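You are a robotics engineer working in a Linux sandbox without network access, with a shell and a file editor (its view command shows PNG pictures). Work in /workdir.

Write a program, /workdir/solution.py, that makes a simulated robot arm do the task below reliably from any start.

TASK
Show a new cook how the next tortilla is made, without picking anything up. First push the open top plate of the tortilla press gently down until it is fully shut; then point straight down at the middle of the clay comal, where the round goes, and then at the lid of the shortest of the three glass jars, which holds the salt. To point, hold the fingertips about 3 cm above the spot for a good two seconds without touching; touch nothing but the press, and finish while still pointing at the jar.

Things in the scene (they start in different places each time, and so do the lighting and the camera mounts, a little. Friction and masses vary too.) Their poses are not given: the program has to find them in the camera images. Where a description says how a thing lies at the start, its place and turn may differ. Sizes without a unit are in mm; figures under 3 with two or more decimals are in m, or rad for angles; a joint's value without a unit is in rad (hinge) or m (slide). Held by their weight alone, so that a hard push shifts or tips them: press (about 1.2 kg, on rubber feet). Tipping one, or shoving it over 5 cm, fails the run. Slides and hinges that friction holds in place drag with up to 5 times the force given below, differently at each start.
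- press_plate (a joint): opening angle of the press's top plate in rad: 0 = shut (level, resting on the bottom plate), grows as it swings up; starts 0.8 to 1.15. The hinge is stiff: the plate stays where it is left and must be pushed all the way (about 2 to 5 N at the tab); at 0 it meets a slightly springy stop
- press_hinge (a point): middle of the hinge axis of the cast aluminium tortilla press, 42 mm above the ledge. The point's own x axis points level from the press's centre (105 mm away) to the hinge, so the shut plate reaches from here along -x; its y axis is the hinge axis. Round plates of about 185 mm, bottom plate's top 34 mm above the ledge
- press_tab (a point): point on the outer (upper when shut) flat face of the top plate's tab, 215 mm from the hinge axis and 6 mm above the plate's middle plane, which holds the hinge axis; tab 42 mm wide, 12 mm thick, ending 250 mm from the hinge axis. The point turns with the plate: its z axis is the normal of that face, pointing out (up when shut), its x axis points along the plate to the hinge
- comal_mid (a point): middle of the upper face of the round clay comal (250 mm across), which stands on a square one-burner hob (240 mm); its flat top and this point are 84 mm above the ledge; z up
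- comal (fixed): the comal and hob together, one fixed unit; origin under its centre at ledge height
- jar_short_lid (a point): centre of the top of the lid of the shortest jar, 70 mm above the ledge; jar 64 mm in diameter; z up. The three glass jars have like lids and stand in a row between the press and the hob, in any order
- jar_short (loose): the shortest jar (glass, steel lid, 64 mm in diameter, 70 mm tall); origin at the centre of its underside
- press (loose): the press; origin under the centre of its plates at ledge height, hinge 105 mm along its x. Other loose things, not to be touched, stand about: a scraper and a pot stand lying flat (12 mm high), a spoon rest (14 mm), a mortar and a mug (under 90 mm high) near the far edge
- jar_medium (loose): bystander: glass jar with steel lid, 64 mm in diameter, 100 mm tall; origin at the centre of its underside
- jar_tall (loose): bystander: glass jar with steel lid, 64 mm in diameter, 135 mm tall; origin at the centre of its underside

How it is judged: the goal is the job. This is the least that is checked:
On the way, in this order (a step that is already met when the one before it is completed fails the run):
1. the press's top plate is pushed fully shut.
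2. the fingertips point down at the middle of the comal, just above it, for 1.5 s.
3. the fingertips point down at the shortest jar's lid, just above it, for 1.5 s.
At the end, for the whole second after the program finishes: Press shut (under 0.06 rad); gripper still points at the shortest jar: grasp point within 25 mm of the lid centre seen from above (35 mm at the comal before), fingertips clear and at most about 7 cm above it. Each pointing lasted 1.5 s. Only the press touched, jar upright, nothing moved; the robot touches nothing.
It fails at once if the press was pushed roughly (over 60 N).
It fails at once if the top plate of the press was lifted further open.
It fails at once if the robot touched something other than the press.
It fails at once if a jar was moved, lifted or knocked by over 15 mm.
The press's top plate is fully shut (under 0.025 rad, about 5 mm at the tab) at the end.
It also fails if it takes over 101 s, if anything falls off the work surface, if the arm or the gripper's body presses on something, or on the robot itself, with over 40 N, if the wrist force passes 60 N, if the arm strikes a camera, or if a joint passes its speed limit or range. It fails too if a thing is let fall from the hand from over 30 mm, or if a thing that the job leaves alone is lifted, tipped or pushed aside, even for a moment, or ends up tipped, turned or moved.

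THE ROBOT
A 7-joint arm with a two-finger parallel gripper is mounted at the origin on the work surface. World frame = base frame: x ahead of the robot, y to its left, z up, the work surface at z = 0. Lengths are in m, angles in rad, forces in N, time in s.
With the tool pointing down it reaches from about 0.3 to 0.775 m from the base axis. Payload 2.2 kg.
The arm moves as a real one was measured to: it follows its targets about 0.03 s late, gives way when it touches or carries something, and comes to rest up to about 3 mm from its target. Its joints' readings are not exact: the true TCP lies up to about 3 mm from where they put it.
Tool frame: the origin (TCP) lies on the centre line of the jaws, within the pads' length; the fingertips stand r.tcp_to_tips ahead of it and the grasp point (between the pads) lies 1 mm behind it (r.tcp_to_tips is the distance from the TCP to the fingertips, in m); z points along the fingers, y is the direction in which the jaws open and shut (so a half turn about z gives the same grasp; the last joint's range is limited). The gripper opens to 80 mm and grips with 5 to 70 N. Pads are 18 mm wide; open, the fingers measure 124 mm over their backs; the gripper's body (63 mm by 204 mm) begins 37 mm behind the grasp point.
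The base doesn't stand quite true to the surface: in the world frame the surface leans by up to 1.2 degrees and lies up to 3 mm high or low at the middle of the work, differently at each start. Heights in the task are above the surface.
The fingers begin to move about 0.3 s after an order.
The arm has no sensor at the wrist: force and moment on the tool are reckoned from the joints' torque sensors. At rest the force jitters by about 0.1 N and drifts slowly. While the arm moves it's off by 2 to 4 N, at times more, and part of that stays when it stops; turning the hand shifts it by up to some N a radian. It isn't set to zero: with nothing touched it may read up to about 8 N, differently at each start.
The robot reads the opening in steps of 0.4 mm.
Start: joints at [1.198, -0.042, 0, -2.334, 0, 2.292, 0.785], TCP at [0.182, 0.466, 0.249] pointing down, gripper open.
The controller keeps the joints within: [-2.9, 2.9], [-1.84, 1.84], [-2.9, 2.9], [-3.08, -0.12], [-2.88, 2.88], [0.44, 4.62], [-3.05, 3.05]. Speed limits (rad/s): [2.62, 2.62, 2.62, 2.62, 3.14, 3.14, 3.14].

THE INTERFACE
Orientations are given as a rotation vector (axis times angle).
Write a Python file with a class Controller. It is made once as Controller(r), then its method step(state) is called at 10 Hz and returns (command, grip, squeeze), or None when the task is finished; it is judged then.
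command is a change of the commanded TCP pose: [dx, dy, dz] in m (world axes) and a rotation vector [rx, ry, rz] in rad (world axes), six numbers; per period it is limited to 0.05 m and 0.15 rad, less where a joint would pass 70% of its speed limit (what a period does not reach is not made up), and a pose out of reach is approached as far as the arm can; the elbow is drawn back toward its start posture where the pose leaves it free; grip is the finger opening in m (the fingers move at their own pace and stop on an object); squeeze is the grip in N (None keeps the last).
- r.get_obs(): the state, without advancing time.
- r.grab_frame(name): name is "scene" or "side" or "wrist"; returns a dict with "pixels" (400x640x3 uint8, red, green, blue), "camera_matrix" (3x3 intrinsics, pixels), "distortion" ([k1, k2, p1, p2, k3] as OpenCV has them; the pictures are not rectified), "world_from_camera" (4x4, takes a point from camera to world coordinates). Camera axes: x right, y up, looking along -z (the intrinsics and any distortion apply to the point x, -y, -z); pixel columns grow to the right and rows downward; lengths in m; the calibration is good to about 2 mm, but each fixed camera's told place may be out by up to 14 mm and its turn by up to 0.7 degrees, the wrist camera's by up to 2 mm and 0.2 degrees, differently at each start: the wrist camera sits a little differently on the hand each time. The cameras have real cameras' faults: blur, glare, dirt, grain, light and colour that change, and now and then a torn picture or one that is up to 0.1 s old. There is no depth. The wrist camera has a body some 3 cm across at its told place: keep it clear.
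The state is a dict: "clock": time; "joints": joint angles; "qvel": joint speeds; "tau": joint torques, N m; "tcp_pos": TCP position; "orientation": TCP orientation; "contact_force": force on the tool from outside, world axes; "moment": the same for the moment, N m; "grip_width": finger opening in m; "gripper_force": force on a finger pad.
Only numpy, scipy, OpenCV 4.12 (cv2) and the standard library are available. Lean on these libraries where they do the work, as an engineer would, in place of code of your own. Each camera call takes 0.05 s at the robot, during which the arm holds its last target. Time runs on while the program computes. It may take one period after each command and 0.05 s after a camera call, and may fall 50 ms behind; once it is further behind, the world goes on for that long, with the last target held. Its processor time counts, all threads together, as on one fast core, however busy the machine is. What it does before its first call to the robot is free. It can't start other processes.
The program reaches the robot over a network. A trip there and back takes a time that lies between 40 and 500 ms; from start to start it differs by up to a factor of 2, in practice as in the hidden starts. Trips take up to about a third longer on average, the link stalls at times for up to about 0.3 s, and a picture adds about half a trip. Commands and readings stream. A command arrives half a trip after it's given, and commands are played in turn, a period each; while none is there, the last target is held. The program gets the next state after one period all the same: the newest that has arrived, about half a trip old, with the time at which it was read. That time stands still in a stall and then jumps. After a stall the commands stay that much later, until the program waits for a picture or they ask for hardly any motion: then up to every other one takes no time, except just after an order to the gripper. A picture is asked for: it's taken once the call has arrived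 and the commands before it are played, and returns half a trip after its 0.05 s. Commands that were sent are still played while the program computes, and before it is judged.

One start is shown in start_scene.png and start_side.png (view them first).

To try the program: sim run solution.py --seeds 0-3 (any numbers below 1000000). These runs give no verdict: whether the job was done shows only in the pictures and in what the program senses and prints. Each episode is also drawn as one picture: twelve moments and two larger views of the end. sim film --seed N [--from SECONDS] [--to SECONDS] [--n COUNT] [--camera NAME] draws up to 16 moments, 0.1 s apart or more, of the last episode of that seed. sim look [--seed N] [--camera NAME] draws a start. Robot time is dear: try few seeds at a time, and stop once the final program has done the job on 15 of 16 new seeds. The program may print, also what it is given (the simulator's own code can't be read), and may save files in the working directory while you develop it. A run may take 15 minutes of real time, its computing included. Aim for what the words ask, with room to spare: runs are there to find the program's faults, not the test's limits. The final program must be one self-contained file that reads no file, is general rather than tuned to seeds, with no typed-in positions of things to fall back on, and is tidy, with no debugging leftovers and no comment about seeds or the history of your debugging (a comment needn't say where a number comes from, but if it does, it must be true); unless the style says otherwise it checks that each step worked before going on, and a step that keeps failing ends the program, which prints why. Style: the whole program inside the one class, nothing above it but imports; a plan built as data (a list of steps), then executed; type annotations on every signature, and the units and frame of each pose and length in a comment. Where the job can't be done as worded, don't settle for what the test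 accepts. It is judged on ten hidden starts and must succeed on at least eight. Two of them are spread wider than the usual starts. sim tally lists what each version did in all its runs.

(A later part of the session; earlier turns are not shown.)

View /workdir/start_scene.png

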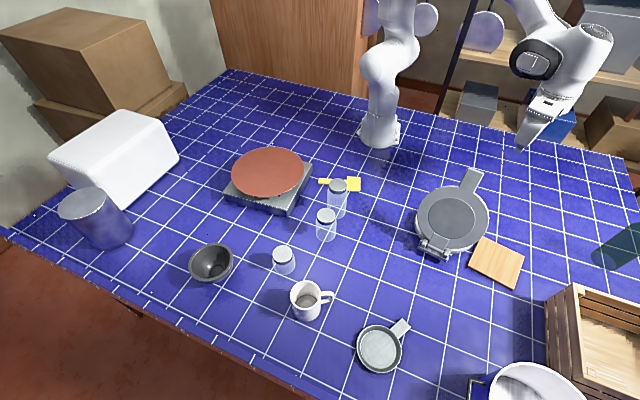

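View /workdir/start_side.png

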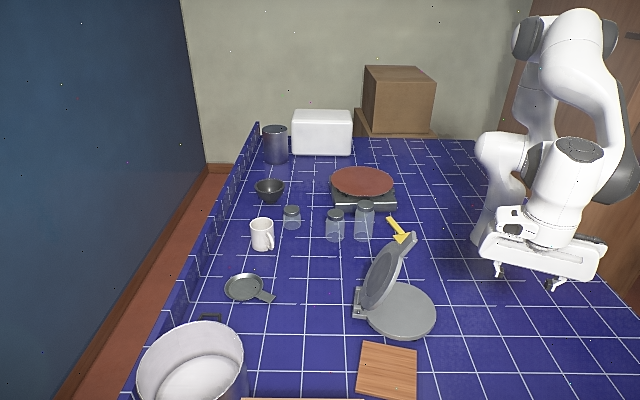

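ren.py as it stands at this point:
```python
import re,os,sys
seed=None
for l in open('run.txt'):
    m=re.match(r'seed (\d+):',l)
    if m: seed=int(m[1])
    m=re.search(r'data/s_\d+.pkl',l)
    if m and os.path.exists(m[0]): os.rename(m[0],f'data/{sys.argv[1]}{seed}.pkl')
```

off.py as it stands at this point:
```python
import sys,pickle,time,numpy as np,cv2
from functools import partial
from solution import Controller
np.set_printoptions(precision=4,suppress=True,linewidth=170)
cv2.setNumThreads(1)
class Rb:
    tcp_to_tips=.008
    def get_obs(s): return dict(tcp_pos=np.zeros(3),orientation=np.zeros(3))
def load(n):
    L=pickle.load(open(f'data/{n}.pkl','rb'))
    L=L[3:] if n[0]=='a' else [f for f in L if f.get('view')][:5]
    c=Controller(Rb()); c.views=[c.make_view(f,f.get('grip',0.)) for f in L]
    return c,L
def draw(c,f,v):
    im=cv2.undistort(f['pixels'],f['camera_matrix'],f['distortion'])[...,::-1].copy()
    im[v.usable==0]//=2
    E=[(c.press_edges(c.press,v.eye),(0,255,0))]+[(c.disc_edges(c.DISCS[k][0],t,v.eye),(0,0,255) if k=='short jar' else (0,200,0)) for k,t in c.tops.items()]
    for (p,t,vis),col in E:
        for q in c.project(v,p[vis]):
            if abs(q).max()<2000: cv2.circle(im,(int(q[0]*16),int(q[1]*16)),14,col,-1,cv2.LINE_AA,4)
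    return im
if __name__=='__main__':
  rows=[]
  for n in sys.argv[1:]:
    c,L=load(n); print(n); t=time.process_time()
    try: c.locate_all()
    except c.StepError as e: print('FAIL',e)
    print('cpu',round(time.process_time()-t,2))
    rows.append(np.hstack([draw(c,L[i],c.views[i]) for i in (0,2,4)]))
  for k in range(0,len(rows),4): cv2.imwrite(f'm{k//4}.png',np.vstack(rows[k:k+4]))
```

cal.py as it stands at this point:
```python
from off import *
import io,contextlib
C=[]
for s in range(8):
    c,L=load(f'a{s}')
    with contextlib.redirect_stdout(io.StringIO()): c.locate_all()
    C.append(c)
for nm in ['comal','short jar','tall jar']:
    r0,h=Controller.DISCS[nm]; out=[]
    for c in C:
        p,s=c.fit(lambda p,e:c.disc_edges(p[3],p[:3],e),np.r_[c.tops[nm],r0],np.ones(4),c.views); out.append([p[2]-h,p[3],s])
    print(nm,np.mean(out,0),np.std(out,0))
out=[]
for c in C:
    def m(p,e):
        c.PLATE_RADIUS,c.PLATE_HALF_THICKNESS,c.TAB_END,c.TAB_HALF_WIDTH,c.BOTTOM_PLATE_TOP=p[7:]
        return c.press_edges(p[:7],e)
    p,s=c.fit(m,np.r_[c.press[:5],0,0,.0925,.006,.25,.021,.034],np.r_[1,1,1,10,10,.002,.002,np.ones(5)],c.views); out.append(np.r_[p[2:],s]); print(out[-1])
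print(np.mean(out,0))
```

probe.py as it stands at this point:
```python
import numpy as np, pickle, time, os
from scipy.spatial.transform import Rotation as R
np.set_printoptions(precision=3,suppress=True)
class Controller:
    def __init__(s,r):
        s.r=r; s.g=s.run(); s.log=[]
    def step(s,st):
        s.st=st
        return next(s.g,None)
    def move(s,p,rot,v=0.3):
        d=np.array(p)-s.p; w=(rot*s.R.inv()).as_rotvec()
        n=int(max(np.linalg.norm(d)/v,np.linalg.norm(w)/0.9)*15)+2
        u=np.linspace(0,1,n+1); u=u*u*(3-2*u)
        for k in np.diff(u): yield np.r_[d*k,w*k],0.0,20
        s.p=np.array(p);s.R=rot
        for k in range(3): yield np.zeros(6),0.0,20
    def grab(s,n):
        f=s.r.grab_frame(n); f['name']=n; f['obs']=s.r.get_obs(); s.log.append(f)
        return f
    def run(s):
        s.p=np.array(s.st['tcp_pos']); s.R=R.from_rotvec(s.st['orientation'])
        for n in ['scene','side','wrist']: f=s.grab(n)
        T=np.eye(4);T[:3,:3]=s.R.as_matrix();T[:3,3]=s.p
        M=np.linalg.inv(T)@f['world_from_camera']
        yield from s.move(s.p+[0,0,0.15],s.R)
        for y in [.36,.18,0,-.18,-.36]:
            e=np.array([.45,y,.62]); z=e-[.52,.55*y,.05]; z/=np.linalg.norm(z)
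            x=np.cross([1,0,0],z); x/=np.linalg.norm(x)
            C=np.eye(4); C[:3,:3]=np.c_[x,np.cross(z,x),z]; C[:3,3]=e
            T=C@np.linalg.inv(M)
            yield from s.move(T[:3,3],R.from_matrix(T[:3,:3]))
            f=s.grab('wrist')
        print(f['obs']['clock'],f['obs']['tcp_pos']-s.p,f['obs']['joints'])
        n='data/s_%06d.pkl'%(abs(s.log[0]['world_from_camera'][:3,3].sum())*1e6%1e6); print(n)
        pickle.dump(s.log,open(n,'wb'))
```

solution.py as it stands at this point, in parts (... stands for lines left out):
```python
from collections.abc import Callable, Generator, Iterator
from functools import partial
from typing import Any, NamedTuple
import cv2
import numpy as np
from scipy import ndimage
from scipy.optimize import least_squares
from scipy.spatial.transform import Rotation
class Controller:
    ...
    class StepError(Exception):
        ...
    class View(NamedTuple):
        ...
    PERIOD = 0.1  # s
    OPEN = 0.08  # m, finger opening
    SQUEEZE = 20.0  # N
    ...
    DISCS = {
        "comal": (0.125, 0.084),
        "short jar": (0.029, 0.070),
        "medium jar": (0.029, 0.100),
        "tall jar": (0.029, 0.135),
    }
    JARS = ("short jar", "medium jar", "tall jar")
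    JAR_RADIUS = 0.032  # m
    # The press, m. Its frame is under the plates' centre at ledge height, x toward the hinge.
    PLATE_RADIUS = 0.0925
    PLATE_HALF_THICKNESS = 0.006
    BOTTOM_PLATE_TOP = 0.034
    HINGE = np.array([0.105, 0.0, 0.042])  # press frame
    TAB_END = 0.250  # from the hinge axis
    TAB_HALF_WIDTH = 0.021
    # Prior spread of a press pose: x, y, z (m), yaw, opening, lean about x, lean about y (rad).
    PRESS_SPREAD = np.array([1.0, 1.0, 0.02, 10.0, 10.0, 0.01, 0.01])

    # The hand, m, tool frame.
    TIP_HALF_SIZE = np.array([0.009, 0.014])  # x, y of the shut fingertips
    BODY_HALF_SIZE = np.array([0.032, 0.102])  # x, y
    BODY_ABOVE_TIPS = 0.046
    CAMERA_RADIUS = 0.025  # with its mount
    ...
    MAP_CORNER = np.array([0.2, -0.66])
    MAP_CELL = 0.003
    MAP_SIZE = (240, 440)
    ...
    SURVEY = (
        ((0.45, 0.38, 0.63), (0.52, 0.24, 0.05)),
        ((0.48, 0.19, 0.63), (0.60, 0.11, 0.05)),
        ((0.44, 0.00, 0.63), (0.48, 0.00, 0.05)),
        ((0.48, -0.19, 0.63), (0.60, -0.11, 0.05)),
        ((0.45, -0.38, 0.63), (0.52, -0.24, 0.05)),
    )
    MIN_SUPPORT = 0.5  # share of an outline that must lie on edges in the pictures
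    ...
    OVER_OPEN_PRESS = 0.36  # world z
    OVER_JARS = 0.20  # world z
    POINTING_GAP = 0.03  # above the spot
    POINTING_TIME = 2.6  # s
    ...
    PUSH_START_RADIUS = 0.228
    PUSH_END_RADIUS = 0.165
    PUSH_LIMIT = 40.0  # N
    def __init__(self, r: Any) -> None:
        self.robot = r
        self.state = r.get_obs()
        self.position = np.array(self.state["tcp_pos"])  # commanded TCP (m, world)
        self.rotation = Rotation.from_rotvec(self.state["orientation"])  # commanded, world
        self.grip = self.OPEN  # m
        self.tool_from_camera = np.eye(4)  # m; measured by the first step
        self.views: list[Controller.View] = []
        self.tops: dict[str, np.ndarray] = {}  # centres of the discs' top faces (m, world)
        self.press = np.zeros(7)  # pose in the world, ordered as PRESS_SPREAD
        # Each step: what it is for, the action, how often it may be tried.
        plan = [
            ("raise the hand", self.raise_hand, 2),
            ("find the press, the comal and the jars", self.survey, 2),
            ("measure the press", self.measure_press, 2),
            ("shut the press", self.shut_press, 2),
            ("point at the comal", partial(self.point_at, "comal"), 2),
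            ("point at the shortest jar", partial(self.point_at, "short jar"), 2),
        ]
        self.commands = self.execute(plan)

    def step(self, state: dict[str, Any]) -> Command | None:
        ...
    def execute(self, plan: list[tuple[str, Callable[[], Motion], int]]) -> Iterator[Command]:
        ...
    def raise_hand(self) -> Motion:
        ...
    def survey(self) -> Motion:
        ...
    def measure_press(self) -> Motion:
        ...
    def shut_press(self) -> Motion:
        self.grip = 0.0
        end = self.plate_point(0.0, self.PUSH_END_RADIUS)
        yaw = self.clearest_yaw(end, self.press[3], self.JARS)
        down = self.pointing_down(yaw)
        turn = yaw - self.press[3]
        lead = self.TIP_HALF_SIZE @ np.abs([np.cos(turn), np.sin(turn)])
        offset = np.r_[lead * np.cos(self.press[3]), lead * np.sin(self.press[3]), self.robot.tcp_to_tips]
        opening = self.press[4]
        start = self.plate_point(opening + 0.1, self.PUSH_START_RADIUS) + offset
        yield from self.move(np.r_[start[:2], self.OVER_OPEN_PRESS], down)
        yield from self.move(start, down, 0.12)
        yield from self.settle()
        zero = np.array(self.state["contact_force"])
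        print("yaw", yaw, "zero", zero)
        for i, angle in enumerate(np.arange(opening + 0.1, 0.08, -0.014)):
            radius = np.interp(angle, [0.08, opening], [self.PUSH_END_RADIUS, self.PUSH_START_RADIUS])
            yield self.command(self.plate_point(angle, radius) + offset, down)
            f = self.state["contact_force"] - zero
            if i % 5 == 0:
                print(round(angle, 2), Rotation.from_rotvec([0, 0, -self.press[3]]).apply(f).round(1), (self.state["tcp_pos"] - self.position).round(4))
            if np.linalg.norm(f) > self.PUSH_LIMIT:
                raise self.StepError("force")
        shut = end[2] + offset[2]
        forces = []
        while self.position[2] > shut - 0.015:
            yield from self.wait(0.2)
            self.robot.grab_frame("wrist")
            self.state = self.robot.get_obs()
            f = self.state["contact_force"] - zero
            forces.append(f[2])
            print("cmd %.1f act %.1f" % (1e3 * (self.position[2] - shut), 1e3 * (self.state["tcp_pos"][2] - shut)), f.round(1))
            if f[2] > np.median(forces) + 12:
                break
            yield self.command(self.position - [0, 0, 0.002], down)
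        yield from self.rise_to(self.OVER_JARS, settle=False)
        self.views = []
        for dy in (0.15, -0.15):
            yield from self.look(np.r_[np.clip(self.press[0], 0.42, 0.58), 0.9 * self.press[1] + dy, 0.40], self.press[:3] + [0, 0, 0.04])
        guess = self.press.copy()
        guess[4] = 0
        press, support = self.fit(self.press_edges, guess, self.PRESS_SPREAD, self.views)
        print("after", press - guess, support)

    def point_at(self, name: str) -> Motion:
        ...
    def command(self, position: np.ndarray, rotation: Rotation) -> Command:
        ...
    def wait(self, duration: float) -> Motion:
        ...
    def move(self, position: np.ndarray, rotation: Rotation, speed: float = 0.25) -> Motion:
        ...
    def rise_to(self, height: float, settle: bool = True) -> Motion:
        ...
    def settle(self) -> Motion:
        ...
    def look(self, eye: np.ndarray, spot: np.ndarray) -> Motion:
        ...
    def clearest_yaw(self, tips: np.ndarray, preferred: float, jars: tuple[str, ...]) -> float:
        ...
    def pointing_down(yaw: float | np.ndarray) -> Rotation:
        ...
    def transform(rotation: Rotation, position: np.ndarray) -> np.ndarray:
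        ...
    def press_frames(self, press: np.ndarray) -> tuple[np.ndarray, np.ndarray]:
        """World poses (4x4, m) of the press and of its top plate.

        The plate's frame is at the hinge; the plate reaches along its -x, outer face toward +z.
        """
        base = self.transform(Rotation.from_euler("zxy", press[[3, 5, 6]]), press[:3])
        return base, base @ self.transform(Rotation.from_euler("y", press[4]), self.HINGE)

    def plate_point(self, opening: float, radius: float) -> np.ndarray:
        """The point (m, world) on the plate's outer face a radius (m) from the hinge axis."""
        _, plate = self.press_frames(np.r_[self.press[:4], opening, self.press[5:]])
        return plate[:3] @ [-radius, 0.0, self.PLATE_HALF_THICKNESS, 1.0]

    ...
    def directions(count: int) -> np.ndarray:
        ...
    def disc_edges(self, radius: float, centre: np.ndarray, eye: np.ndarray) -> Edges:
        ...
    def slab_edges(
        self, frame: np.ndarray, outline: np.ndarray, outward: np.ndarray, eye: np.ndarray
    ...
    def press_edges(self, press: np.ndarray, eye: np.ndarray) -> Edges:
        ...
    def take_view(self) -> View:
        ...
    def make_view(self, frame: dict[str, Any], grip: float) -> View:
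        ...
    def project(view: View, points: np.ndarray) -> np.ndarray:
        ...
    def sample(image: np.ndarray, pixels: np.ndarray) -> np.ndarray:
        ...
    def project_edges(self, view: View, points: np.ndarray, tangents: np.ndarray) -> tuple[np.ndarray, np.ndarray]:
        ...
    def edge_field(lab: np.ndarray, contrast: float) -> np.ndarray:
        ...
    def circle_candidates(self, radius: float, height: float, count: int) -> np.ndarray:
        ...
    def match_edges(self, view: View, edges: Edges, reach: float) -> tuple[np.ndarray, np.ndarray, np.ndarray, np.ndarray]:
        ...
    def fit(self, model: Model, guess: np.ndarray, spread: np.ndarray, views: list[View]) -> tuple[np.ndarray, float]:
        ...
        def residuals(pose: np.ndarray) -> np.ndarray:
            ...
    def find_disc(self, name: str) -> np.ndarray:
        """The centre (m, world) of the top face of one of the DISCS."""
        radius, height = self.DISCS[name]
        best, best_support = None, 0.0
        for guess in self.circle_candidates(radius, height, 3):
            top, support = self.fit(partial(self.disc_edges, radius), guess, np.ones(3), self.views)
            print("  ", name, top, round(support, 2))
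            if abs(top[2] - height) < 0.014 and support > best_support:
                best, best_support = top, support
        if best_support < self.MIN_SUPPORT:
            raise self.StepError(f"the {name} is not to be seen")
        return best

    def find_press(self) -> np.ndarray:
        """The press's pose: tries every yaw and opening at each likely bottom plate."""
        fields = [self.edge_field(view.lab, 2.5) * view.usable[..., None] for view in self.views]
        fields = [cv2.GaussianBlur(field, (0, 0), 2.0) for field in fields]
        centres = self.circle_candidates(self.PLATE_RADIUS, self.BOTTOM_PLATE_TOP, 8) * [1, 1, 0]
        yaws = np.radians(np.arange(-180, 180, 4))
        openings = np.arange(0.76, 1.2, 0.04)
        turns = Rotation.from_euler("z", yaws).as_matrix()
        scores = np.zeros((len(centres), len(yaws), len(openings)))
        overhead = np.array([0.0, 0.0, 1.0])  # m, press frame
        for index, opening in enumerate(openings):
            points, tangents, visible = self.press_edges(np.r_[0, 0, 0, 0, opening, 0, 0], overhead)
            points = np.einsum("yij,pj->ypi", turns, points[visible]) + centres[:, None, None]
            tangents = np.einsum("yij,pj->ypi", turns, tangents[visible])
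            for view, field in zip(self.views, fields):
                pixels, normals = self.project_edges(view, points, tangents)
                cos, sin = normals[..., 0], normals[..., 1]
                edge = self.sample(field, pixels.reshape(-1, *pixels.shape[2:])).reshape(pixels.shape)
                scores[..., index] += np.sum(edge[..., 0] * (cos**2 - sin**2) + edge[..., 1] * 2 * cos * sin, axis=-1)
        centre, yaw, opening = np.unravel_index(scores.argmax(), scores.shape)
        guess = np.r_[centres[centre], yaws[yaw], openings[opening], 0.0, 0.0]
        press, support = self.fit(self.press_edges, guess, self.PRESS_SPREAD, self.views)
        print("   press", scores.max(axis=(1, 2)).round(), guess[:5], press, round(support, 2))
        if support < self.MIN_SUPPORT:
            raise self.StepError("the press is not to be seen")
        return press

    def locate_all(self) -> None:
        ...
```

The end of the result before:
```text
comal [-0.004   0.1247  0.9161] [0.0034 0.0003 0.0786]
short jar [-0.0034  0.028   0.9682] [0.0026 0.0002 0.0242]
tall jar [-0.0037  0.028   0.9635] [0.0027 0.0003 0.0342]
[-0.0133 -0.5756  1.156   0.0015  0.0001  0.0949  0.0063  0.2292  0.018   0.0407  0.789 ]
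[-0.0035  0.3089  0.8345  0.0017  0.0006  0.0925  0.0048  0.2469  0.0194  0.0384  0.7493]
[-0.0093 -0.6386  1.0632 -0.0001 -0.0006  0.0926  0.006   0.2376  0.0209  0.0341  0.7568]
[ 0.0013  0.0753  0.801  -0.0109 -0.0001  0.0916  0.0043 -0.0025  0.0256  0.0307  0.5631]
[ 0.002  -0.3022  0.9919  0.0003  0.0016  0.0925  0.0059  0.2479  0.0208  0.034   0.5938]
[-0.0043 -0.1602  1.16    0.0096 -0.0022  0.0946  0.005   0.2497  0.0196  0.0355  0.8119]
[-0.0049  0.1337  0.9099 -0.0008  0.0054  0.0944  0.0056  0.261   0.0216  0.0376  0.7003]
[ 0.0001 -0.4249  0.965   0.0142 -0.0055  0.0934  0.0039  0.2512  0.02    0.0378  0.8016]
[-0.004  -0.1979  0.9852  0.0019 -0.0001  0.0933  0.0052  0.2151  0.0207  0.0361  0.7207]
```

```bash
cd /workdir; python3 - <<'EOF'
s=open('solution.py').read()
s=s.replace('0.029,','0.028,')
s=s.replace('''x, y, z (m), yaw, opening, lean about x, lean about y (rad).
    PRESS_SPREAD = np.array([1.0, 1.0, 0.02, 10.0, 10.0, 0.01, 0.01])''','''x, y, z (m), yaw, opening (rad).
    PRESS_SPREAD = np.array([1.0, 1.0, 0.02, 10.0, 10.0])''')
s=s.replace('np.zeros(7)','np.zeros(5)').replace('Rotation.from_euler("zxy", press[[3, 5, 6]])','Rotation.from_euler("z", press[3])')
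s=s.replace(', opening, self.press[5:]]',', opening]').replace('opening, 0, 0]','opening]').replace('openings[opening], 0.0, 0.0]','openings[opening]]')
s=s.replace('''            print("  ", name, top, round(support, 2))\n''','')
open('solution.py','w').write(s)
EOF
cat > tail.py <<'EOF'


import pickle
np.set_printoptions(precision=4,suppress=True,linewidth=170)
_Base=Controller
class Controller(_Base):
    def __init__(s,r):
        s._log=[]; s._tr=[]; super().__init__(r)
    def make_view(s,f,g):
        s._log.append(dict(f,view=True,grip=g,t=s.state['clock'])); return super().make_view(f,g)
    def step(s,st):
        out=super().step(st)
        s._tr.append((st,s.position.copy()))
        if out is None:
            s._log.append(dict(trace=s._tr,press=s.press,tops=s.tops))
            n='data/s_%06d.pkl'%(abs(s._log[0]['world_from_camera'][:3,3].sum()+s._tr[0][0]['contact_force'].sum())*1e6%1e6); print(n)
            pickle.dump(s._log,open(n,'wb'))
        return out
EOF
cat > dev.sh <<'EOF'
cat solution.py tail.py > dev.py; sim run dev.py --seeds $1 > run.txt; python3 ren.py b; cat run.txt
EOF
bash dev.sh 0-2
```

```text
seed 0: ran (56.83 s, 0.91 s of it while the program computed)
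  peaks (forces smoothed over 0.04 s; joint_speed as a share of its limit): {'wrist_N': 19.17, 'joint_speed': 0.57}
  printed:
      0.9 s  done: raise the hand
       press [88. 50. 20. 40. 27. 31.  8. 18.] [ 0.467  -0.363   0.     -0.5585  1.16  ] [ 0.468  -0.3675 -0.0049 -0.5739  1.1527] 0.59
     10.0 s  done: find the press, the comal and the jars
    press [ 0.4676 -0.3678 -0.0037 -0.5716  1.1505] [-0.0005 -0.0003  0.0012  0.0023 -0.0023] 0.6255813953488372
     14.3 s  done: measure the press
    room 0.05 turn -0.005632697764566985
    settle [ 0.0002  0.001  -0.0009]
    yaw -0.5772438167272348 zero [ 5.3261 -7.6138 -1.8338]
    1.25 [-0.1 -0.2 -0.1] [ 0.0002  0.001  -0.0008]
    1.18 [ 0.6  0.6 -0.9] [ 0.0086 -0.0046  0.0028]
    1.11 [0.8 0.1 0. ] [ 0.0077 -0.0039  0.0058]
    1.04 [1.9 0.8 4.8] [ 0.0085 -0.0043  0.01  ]
    0.97 [1.5 1.2 6.2] [ 0.0072 -0.0035  0.0097]
    0.9 [0.7 0.9 5.7] [ 0.0065 -0.0031  0.0098]
    0.83 [1.5 1.5 5.1] [ 0.0058 -0.0026  0.01  ]
    0.76 [0.4 0.8 6.2] [ 0.0051 -0.0022  0.01  ]
    0.69 [-0.4  1.2  4.2] [ 0.004  -0.0014  0.011 ]
    0.62 [-1.   0.9  4.9] [ 0.0036 -0.0011  0.0128]
    0.55 [-1.8  0.8  5.2] [ 0.0027 -0.0005  0.014 ]
    0.48 [-8.6  0.9  9.4] [-0.0006  0.0017  0.0139]
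    0.41 [-1.4 -0.3  5. ] [0.0013 0.0004 0.0127]
    0.34 [-1.5  0.4  3.2] [0.0008 0.0007 0.0163]
    0.27 [-3.3  0.2  4.8] [-0.0006  0.0016  0.0132]
    0.2 [-3.3  0.6  3.7] [-0.0016  0.0022  0.0131]
    0.13 [-3.   0.5  4.8] [-0.0029  0.0031  0.0131]
    cmd 14.6 act 15.7 [-0.6 -0.8 -0.3]
    cmd 12.6 act 14.6 [-0.8  0.1  2.6]
    cmd 10.6 act 12.0 [-2.1  0.6  2.8]
    cmd 8.6 act 10.1 [-1.3  1.6  3. ]
    cmd 6.6 act 8.0 [-1.5  1.6  2.2]
    cmd 4.6 act 6.0 [-1.2  2.2  2.8]
    cmd 2.6 act 4.0 [-1.3  1.8  2.9]
    cmd 0.6 act 2.6 [-3.   3.3  6.9]
    cmd -1.4 act 2.5 [-3.7  3.3  9.3]
    cmd -3.4 act 2.4 [-3.8  4.1 13.4]
    cmd -5.4 act 2.3 [-5.4  4.9 17.8]
    after [ 0.0019 -0.0011 -0.0075  0.0152  0.0467] 0.6136363636363636
     38.8 s  done: shut the press
    room 0.05 turn 0.0
    settle [-0.0002  0.0006 -0.0003]
    comal [0.472  0.1794 0.0852] (array([0.4714, 0.1785, 0.0878]), np.float64(0.5208333333333334))
    settle [-0.0001  0.0004 -0.0005]
     47.7 s  done: point at the comal
    room 0.05 turn -0.24999999999999997
    settle [ 0.0002  0.0003 -0.0005]
    short jar [ 0.59   -0.0131  0.0693] (array([ 0.5881, -0.0137,  0.0698]), np.float64(0.9166666666666666))
    settle [-0.0004  0.0006 -0.0003]
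     55.2 s  done: point at the shortest jar
    data/s_044059.pkl
seed 1: ran (51.6 s, 0.96 s of it while the program computed)
  peaks (forces smoothed over 0.04 s; joint_speed as a share of its limit): {'wrist_N': 23.91, 'joint_speed': 0.52}
  printed:
      0.9 s  done: raise the hand
       press [129.  44.  51.   8.  43.  42.  35.  38.] [0.452  0.177  0.     0.2793 0.84  ] [ 0.4513  0.1807 -0.0037  0.3153  0.8484] 0.67
     10.1 s  done: find the press, the comal and the jars
    press [ 0.4505  0.18   -0.007   0.306   0.8782] [-0.0008 -0.0007 -0.0033 -0.0093  0.0297] 0.6442516268980477
     15.4 s  done: measure the press
    room 0.05 turn 0.034572953113317206
    settle [ 0.      0.0006 -0.0005]
    yaw 0.3406214080523978 zero [-3.9618 -2.8138  0.1654]
    0.98 [0.1 0.1 0.1] [ 0.      0.0006 -0.0005]
    0.91 [ 0.8 -0.3 -0.3] [0.0089 0.0034 0.0055]
    0.84 [ 0.3 -0.4 -0.8] [0.006  0.0024 0.0082]
    0.77 [ 1.6 -0.5  4.5] [0.0058 0.0023 0.0121]
    0.7 [ 0.5 -0.6  4.9] [0.0042 0.0018 0.0122]
    0.63 [1.3 0.2 5. ] [0.003  0.0015 0.0117]
    0.56 [0.4 0.3 4.4] [0.0023 0.0012 0.0121]
    0.49 [-0.8  0.8  5.4] [0.0012 0.0009 0.0113]
    0.42 [-1.5  2.   4.3] [-0.0021 -0.0001  0.0117]
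    0.35 [-0.4  1.   4.6] [-0.0004  0.0004  0.012 ]
    0.28 [-0.8  0.4  3.5] [-0.0016 -0.      0.0119]
    0.21 [-1.3  0.8  3.5] [-0.0029 -0.0005  0.01  ]
    0.14 [-1.4  0.3  3.8] [-0.0037 -0.0007  0.0098]
    cmd 13.5 act 14.4 [ 1.3  0.5 -0.6]
    cmd 11.5 act 13.3 [ 0.1 -0.4  2.7]
    cmd 9.5 act 10.9 [-0.2  0.1  2.1]
    cmd 7.5 act 9.4 [-2.2 -1.   6.6]
    cmd 5.5 act 9.3 [-2.2 -0.9  9.1]
    cmd 3.5 act 9.2 [-4.4 -1.8 15.1]
    cmd 1.5 act 9.1 [-6.3 -2.5 21.1]
    after [ 0.0047  0.0024  0.0026 -0.0263  0.0209] 0.5454545454545454
     34.7 s  done: shut the press
    room 0.05 turn 0.0
    settle [ 0.0005  0.0001 -0.0005]
    comal [ 0.569  -0.1505  0.0807] (array([ 0.5667, -0.1505,  0.0822]), np.float64(0.5625))
    settle [-0.0002  0.0002 -0.0006]
     42.2 s  done: point at the comal
    room 0.05 turn -0.15000000000000013
    settle [ 0.0001  0.0008 -0.0004]
    short jar [0.6479 0.0898 0.0637] (array([0.6443, 0.0893, 0.0629]), np.float64(0.9791666666666666))
    settle [-0.0003  0.0005 -0.0002]
     50.0 s  done: point at the shortest jar
    data/s_325559.pkl
seed 2: ran (53.3 s, 0.97 s of it while the program computed)
  peaks (forces smoothed over 0.04 s; joint_speed as a share of its limit): {'wrist_N': 18.25, 'joint_speed': 0.58}
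  printed:
      1.0 s  done: raise the hand
       press [87. 24. 21. 31. 16. 22. 19. 43.] [ 0.482  -0.327   0.     -0.6981  1.08  ] [ 0.4795 -0.3316 -0.0102 -0.6431  1.0597] 0.75
      9.7 s  done: find the press, the comal and the jars
    press [ 0.4794 -0.3316 -0.0103 -0.6429  1.0591] [-0.     -0.     -0.0001  0.0002 -0.0006] 0.7248908296943232
     13.6 s  done: measure the press
    room 0.05 turn -0.007953666327313091
    settle [-0.0001  0.0009 -0.0006]
    yaw -0.6508099040374309 zero [-2.9079 -1.7648 -1.8653]
    1.16 [-0.1 -0.1  0.1] [-0.0001  0.0009 -0.0006]
    1.09 [ 0.2  0.3 -0.1] [ 0.0053 -0.0029  0.0023]
    1.02 [-0.5  1.6  1.5] [ 0.0046 -0.0021  0.0048]
    0.95 [0.8 1.6 5.5] [ 0.0057 -0.003   0.0083]
    0.88 [0.9 1.7 5. ] [ 0.006  -0.0032  0.0098]
    0.81 [0.3 1.  4.8] [ 0.0052 -0.0026  0.0096]
    0.74 [-0.2  0.3  4. ] [ 0.0044 -0.002   0.0105]
    0.67 [-0.1  0.7  4.5] [ 0.0031 -0.0011  0.0106]
    0.6 [-0.8  1.2  4.8] [ 0.0025 -0.0007  0.0111]
    0.53 [-2.7  0.5  6.4] [0.0009 0.0006 0.0112]
    0.46 [-0.2  0.8  5.3] [0.0009 0.0006 0.0109]
    0.39 [-1.6  0.6  4.6] [0.0004 0.0009 0.0105]
    0.32 [-2.9  1.   5.6] [-0.0002  0.0013  0.01  ]
    0.25 [-2.   0.5  6.1] [-0.0011  0.002   0.0097]
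    0.18 [-1.8  1.   5. ] [-0.002   0.0026  0.0091]
    0.11 [-2.   0.3  5.3] [-0.0026  0.0031  0.0087]
    cmd 13.4 act 14.1 [0.2 0.6 0.4]
    cmd 11.4 act 13.2 [-0.   0.6  3.4]
    cmd 9.4 act 10.7 [-1.   0.8  3.7]
    cmd 7.4 act 8.8 [-1.4  0.7  3.9]
    cmd 5.4 act 6.7 [-0.9  1.4  3.6]
    cmd 3.4 act 5.0 [-2.2  2.3  7. ]
    cmd 1.4 act 4.9 [-2.3  2.3  9.2]
    cmd -0.6 act 4.8 [-3.6  2.9 13.4]
    cmd -2.6 act 4.7 [-4.9  3.9 18.1]
    after [-0.0008  0.0026  0.006  -0.0067 -0.0723] 0.5909090909090909
     35.4 s  done: shut the press
    room 0.05 turn 0.0
    settle [ 0.0001  0.0006 -0.0007]
    comal [0.4507 0.2909 0.0819] (array([0.4496, 0.2902, 0.0851]), np.float64(0.6041666666666666))
    settle [ 0.      0.0004 -0.0006]
     44.4 s  done: point at the comal
    room 0.03285519333997006 turn -0.30000000000000004
    settle [-0.0001  0.0001 -0.0002]
    short jar [0.5485 0.0644 0.0657] (array([0.5454, 0.0647, 0.065 ]), np.float64(0.9583333333333334))
    settle [-0.0004  0.0006 -0.    ]
     51.8 s  done: point at the shortest jar
    data/s_568301.pkl
seed 0 drawn, picture: /workdir/pics/film_12_0.png
seed 1 drawn, picture: /workdir/pics/film_12_1.png
seed 2 drawn, picture: /workdir/pics/film_12_2.png
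3 run
```

View /workdir/pics/film_12_1.png

```bash
cd /workdir; cat > off2.py <<'EOF'
from off import *
rows=[]
for n in sys.argv[1:]:
    L=pickle.load(open(f'data/{n}.pkl','rb')); c=Controller(Rb()); c.press=L[-1]['press'].copy(); c.tops=L[-1]['tops']
    ims=[]
    for i in (5,6,7,8,10):
        if i==7: c.press[4]=0
        ims.append(draw(c,L[i],c.make_view(L[i],L[i]['grip'])))
    rows.append(np.vstack(ims))
cv2.imwrite('m.png',np.hstack(rows))
EOF
python3 off2.py b0 b1 b2; sim film --seed 1 --from 18 --to 31 --n 12 --camera side
```

View /workdir/m.png

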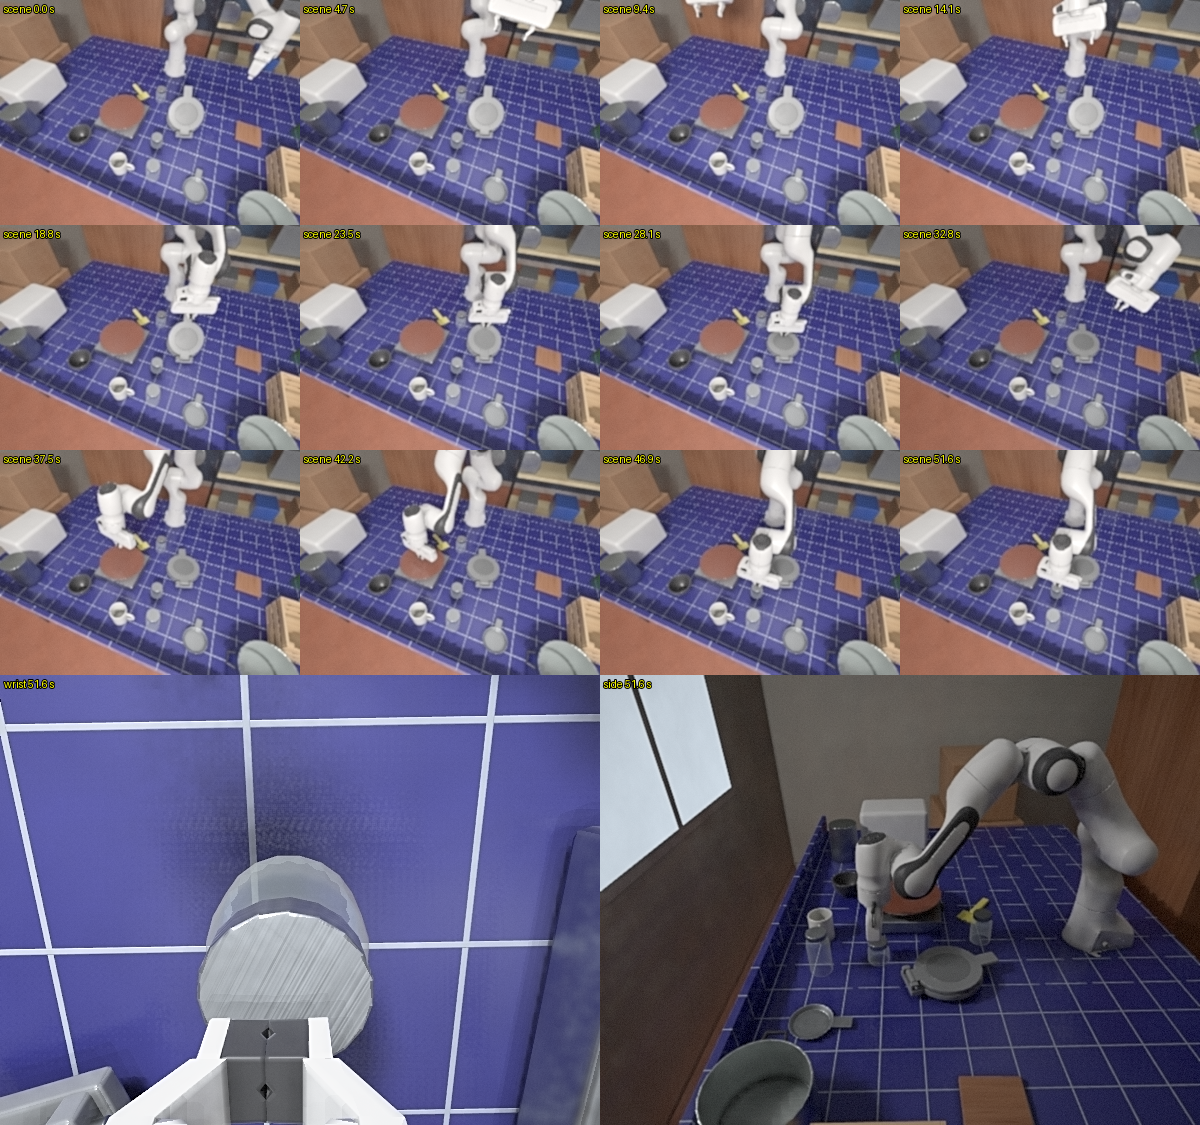

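```text
picture: /workdir/pics/part_0_1.png
```

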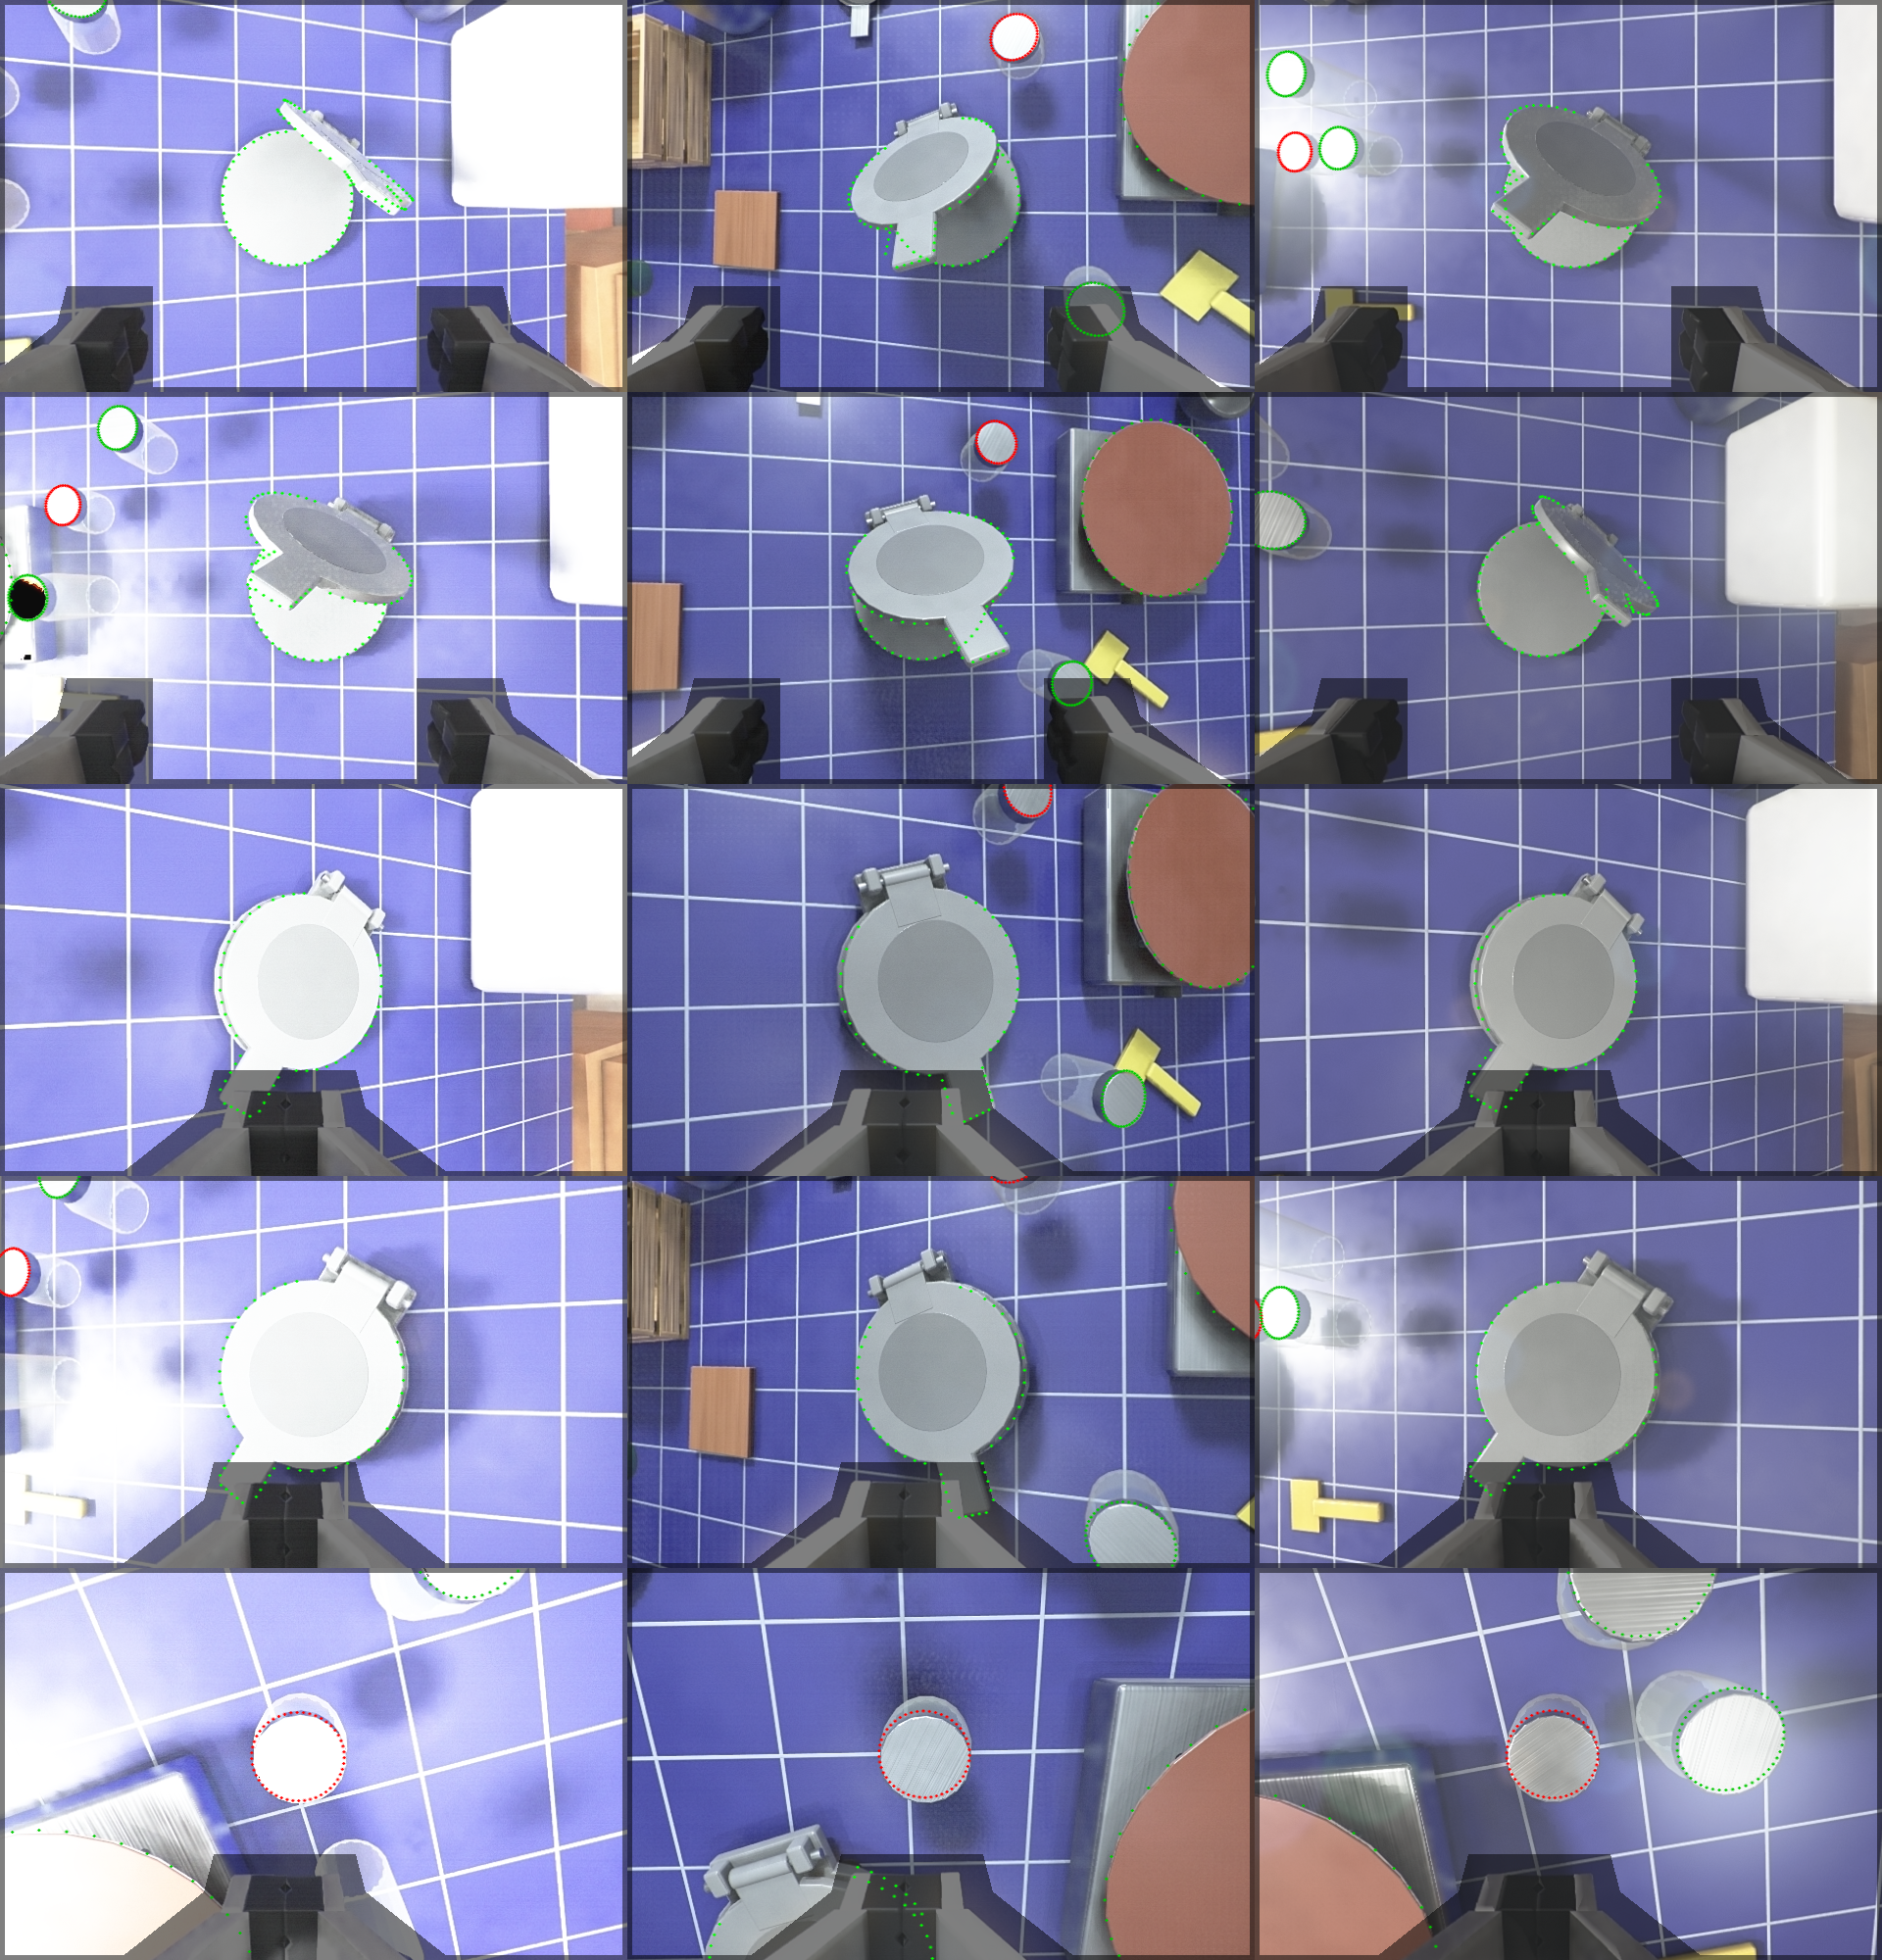

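```bash
cd /workdir; cat > cal.py <<'EOF'
from off import *
for n in ['b0','b1','b2']:
    L=pickle.load(open(f'data/{n}.pkl','rb'))
    tr=L[-1]['trace']; F=np.array([s['contact_force'] for s,p in tr]); Z=np.array([s['tcp_pos'][2] for s,p in tr]); t=np.array([s['clock'] for s,p in tr])
    i=np.nonzero((Z<.3)&(t>12))[0][0]; j=Z.argmin()
    print(np.linalg.norm(F[i:j]-F[i],axis=1).round().astype(int))
    print('qvel',np.abs([s['qvel'] for s,p in tr]).max(0), t[np.abs([s['qvel'] for s,p in tr]).argmax(0)])
ims=[]
for n,i,(r,c) in [('b1',7,(70,200)),('b2',7,(80,210)),('b2',6,(80,210)),('b0',5,(80,210))]:
    L=pickle.load(open(f'data/{n}.pkl','rb')); ims.append(cv2.resize(L[i]['pixels'][r:r+230,c:c+230,::-1],None,fx=3.5,fy=3.5,interpolation=cv2.INTER_CUBIC))
cv2.imwrite('m.png',np.vstack([np.hstack(ims[:2]),np.hstack(ims[2:])]))
EOF
python3 cal.py
```

View /workdir/m.png

```text
[ 0  2  1  2  1  1  1  1  1  2  1  1  1  2  1  1  1  5  6  7  6  6  6  6  7  7  7  7  7  7  7  7  7  7  6  6  7  7  6  6  7  6  7  6  6  5  6  6  6  6  6  6  6  6  7  6
  8 10 11 12 13 15  6  6  5  6  6  5  5  4  4  5  6  6  7  7  7  7  6  6  6  6  6  6  6  6  7  7  7  7  6  2  2  2  4  3  4  4  4  4  4  4  5  4  4  4  4  4  5  4  4  5
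  9  9 10 11 11 12 15 15 17]
qvel [0.5948 0.9078 1.0123 1.2184 1.7697 1.3303 1.759 ] [38.05   13.8917 38.05   38.4333 38.05   38.4333 38.05  ]
[ 0  1  1  1  1  1  1  0  1  1  0  1  1  1  1  2  1  1  1  1  3  4  4  5  5  4  5  5  4  4  4  5  5  5  5  5  5  4  4  5  5  5  5  6  6  8  9  5  5  5  5  5  5  4  4  4
  3  4  5  5  4  4  4  4  5  5  4  4  5  5  4  4  4  4  1  1  1  2  2  3  2  2  2  7  7  7  9  9 13 16 16 17]
qvel [0.3508 1.0475 1.154  0.8789 0.9558 0.9117 1.6212] [36.3417 36.3417 34.3083 36.3417 34.2083 33.9    32.225 ]
[ 0  1  1  1  1  0  1  1  1  1  1  0  0  0  1  1  2  2  4  5  6  5  6  5  6  5  5  5  5  5  5  5  5  4  4  4  4  4  4  4  4  5  5  5  5  5  5  5  5  5  6  7  7  9  9 12
 13  5  5  4  5  5  5  5  6  6  6  7  6  6  6  6  7  6  6  6  6  5  5  6  6  6  6  6  5  5  5  1  1  4  3  3  3  4  4  5  4  5  5  4  4  5  8  8 10 10 10 14 14 15]
qvel [0.5893 0.9153 1.0135 1.3048 1.6893 1.338  1.7155] [38.125  34.9083 34.4667 34.9083 34.8167 35.     34.6167]
```

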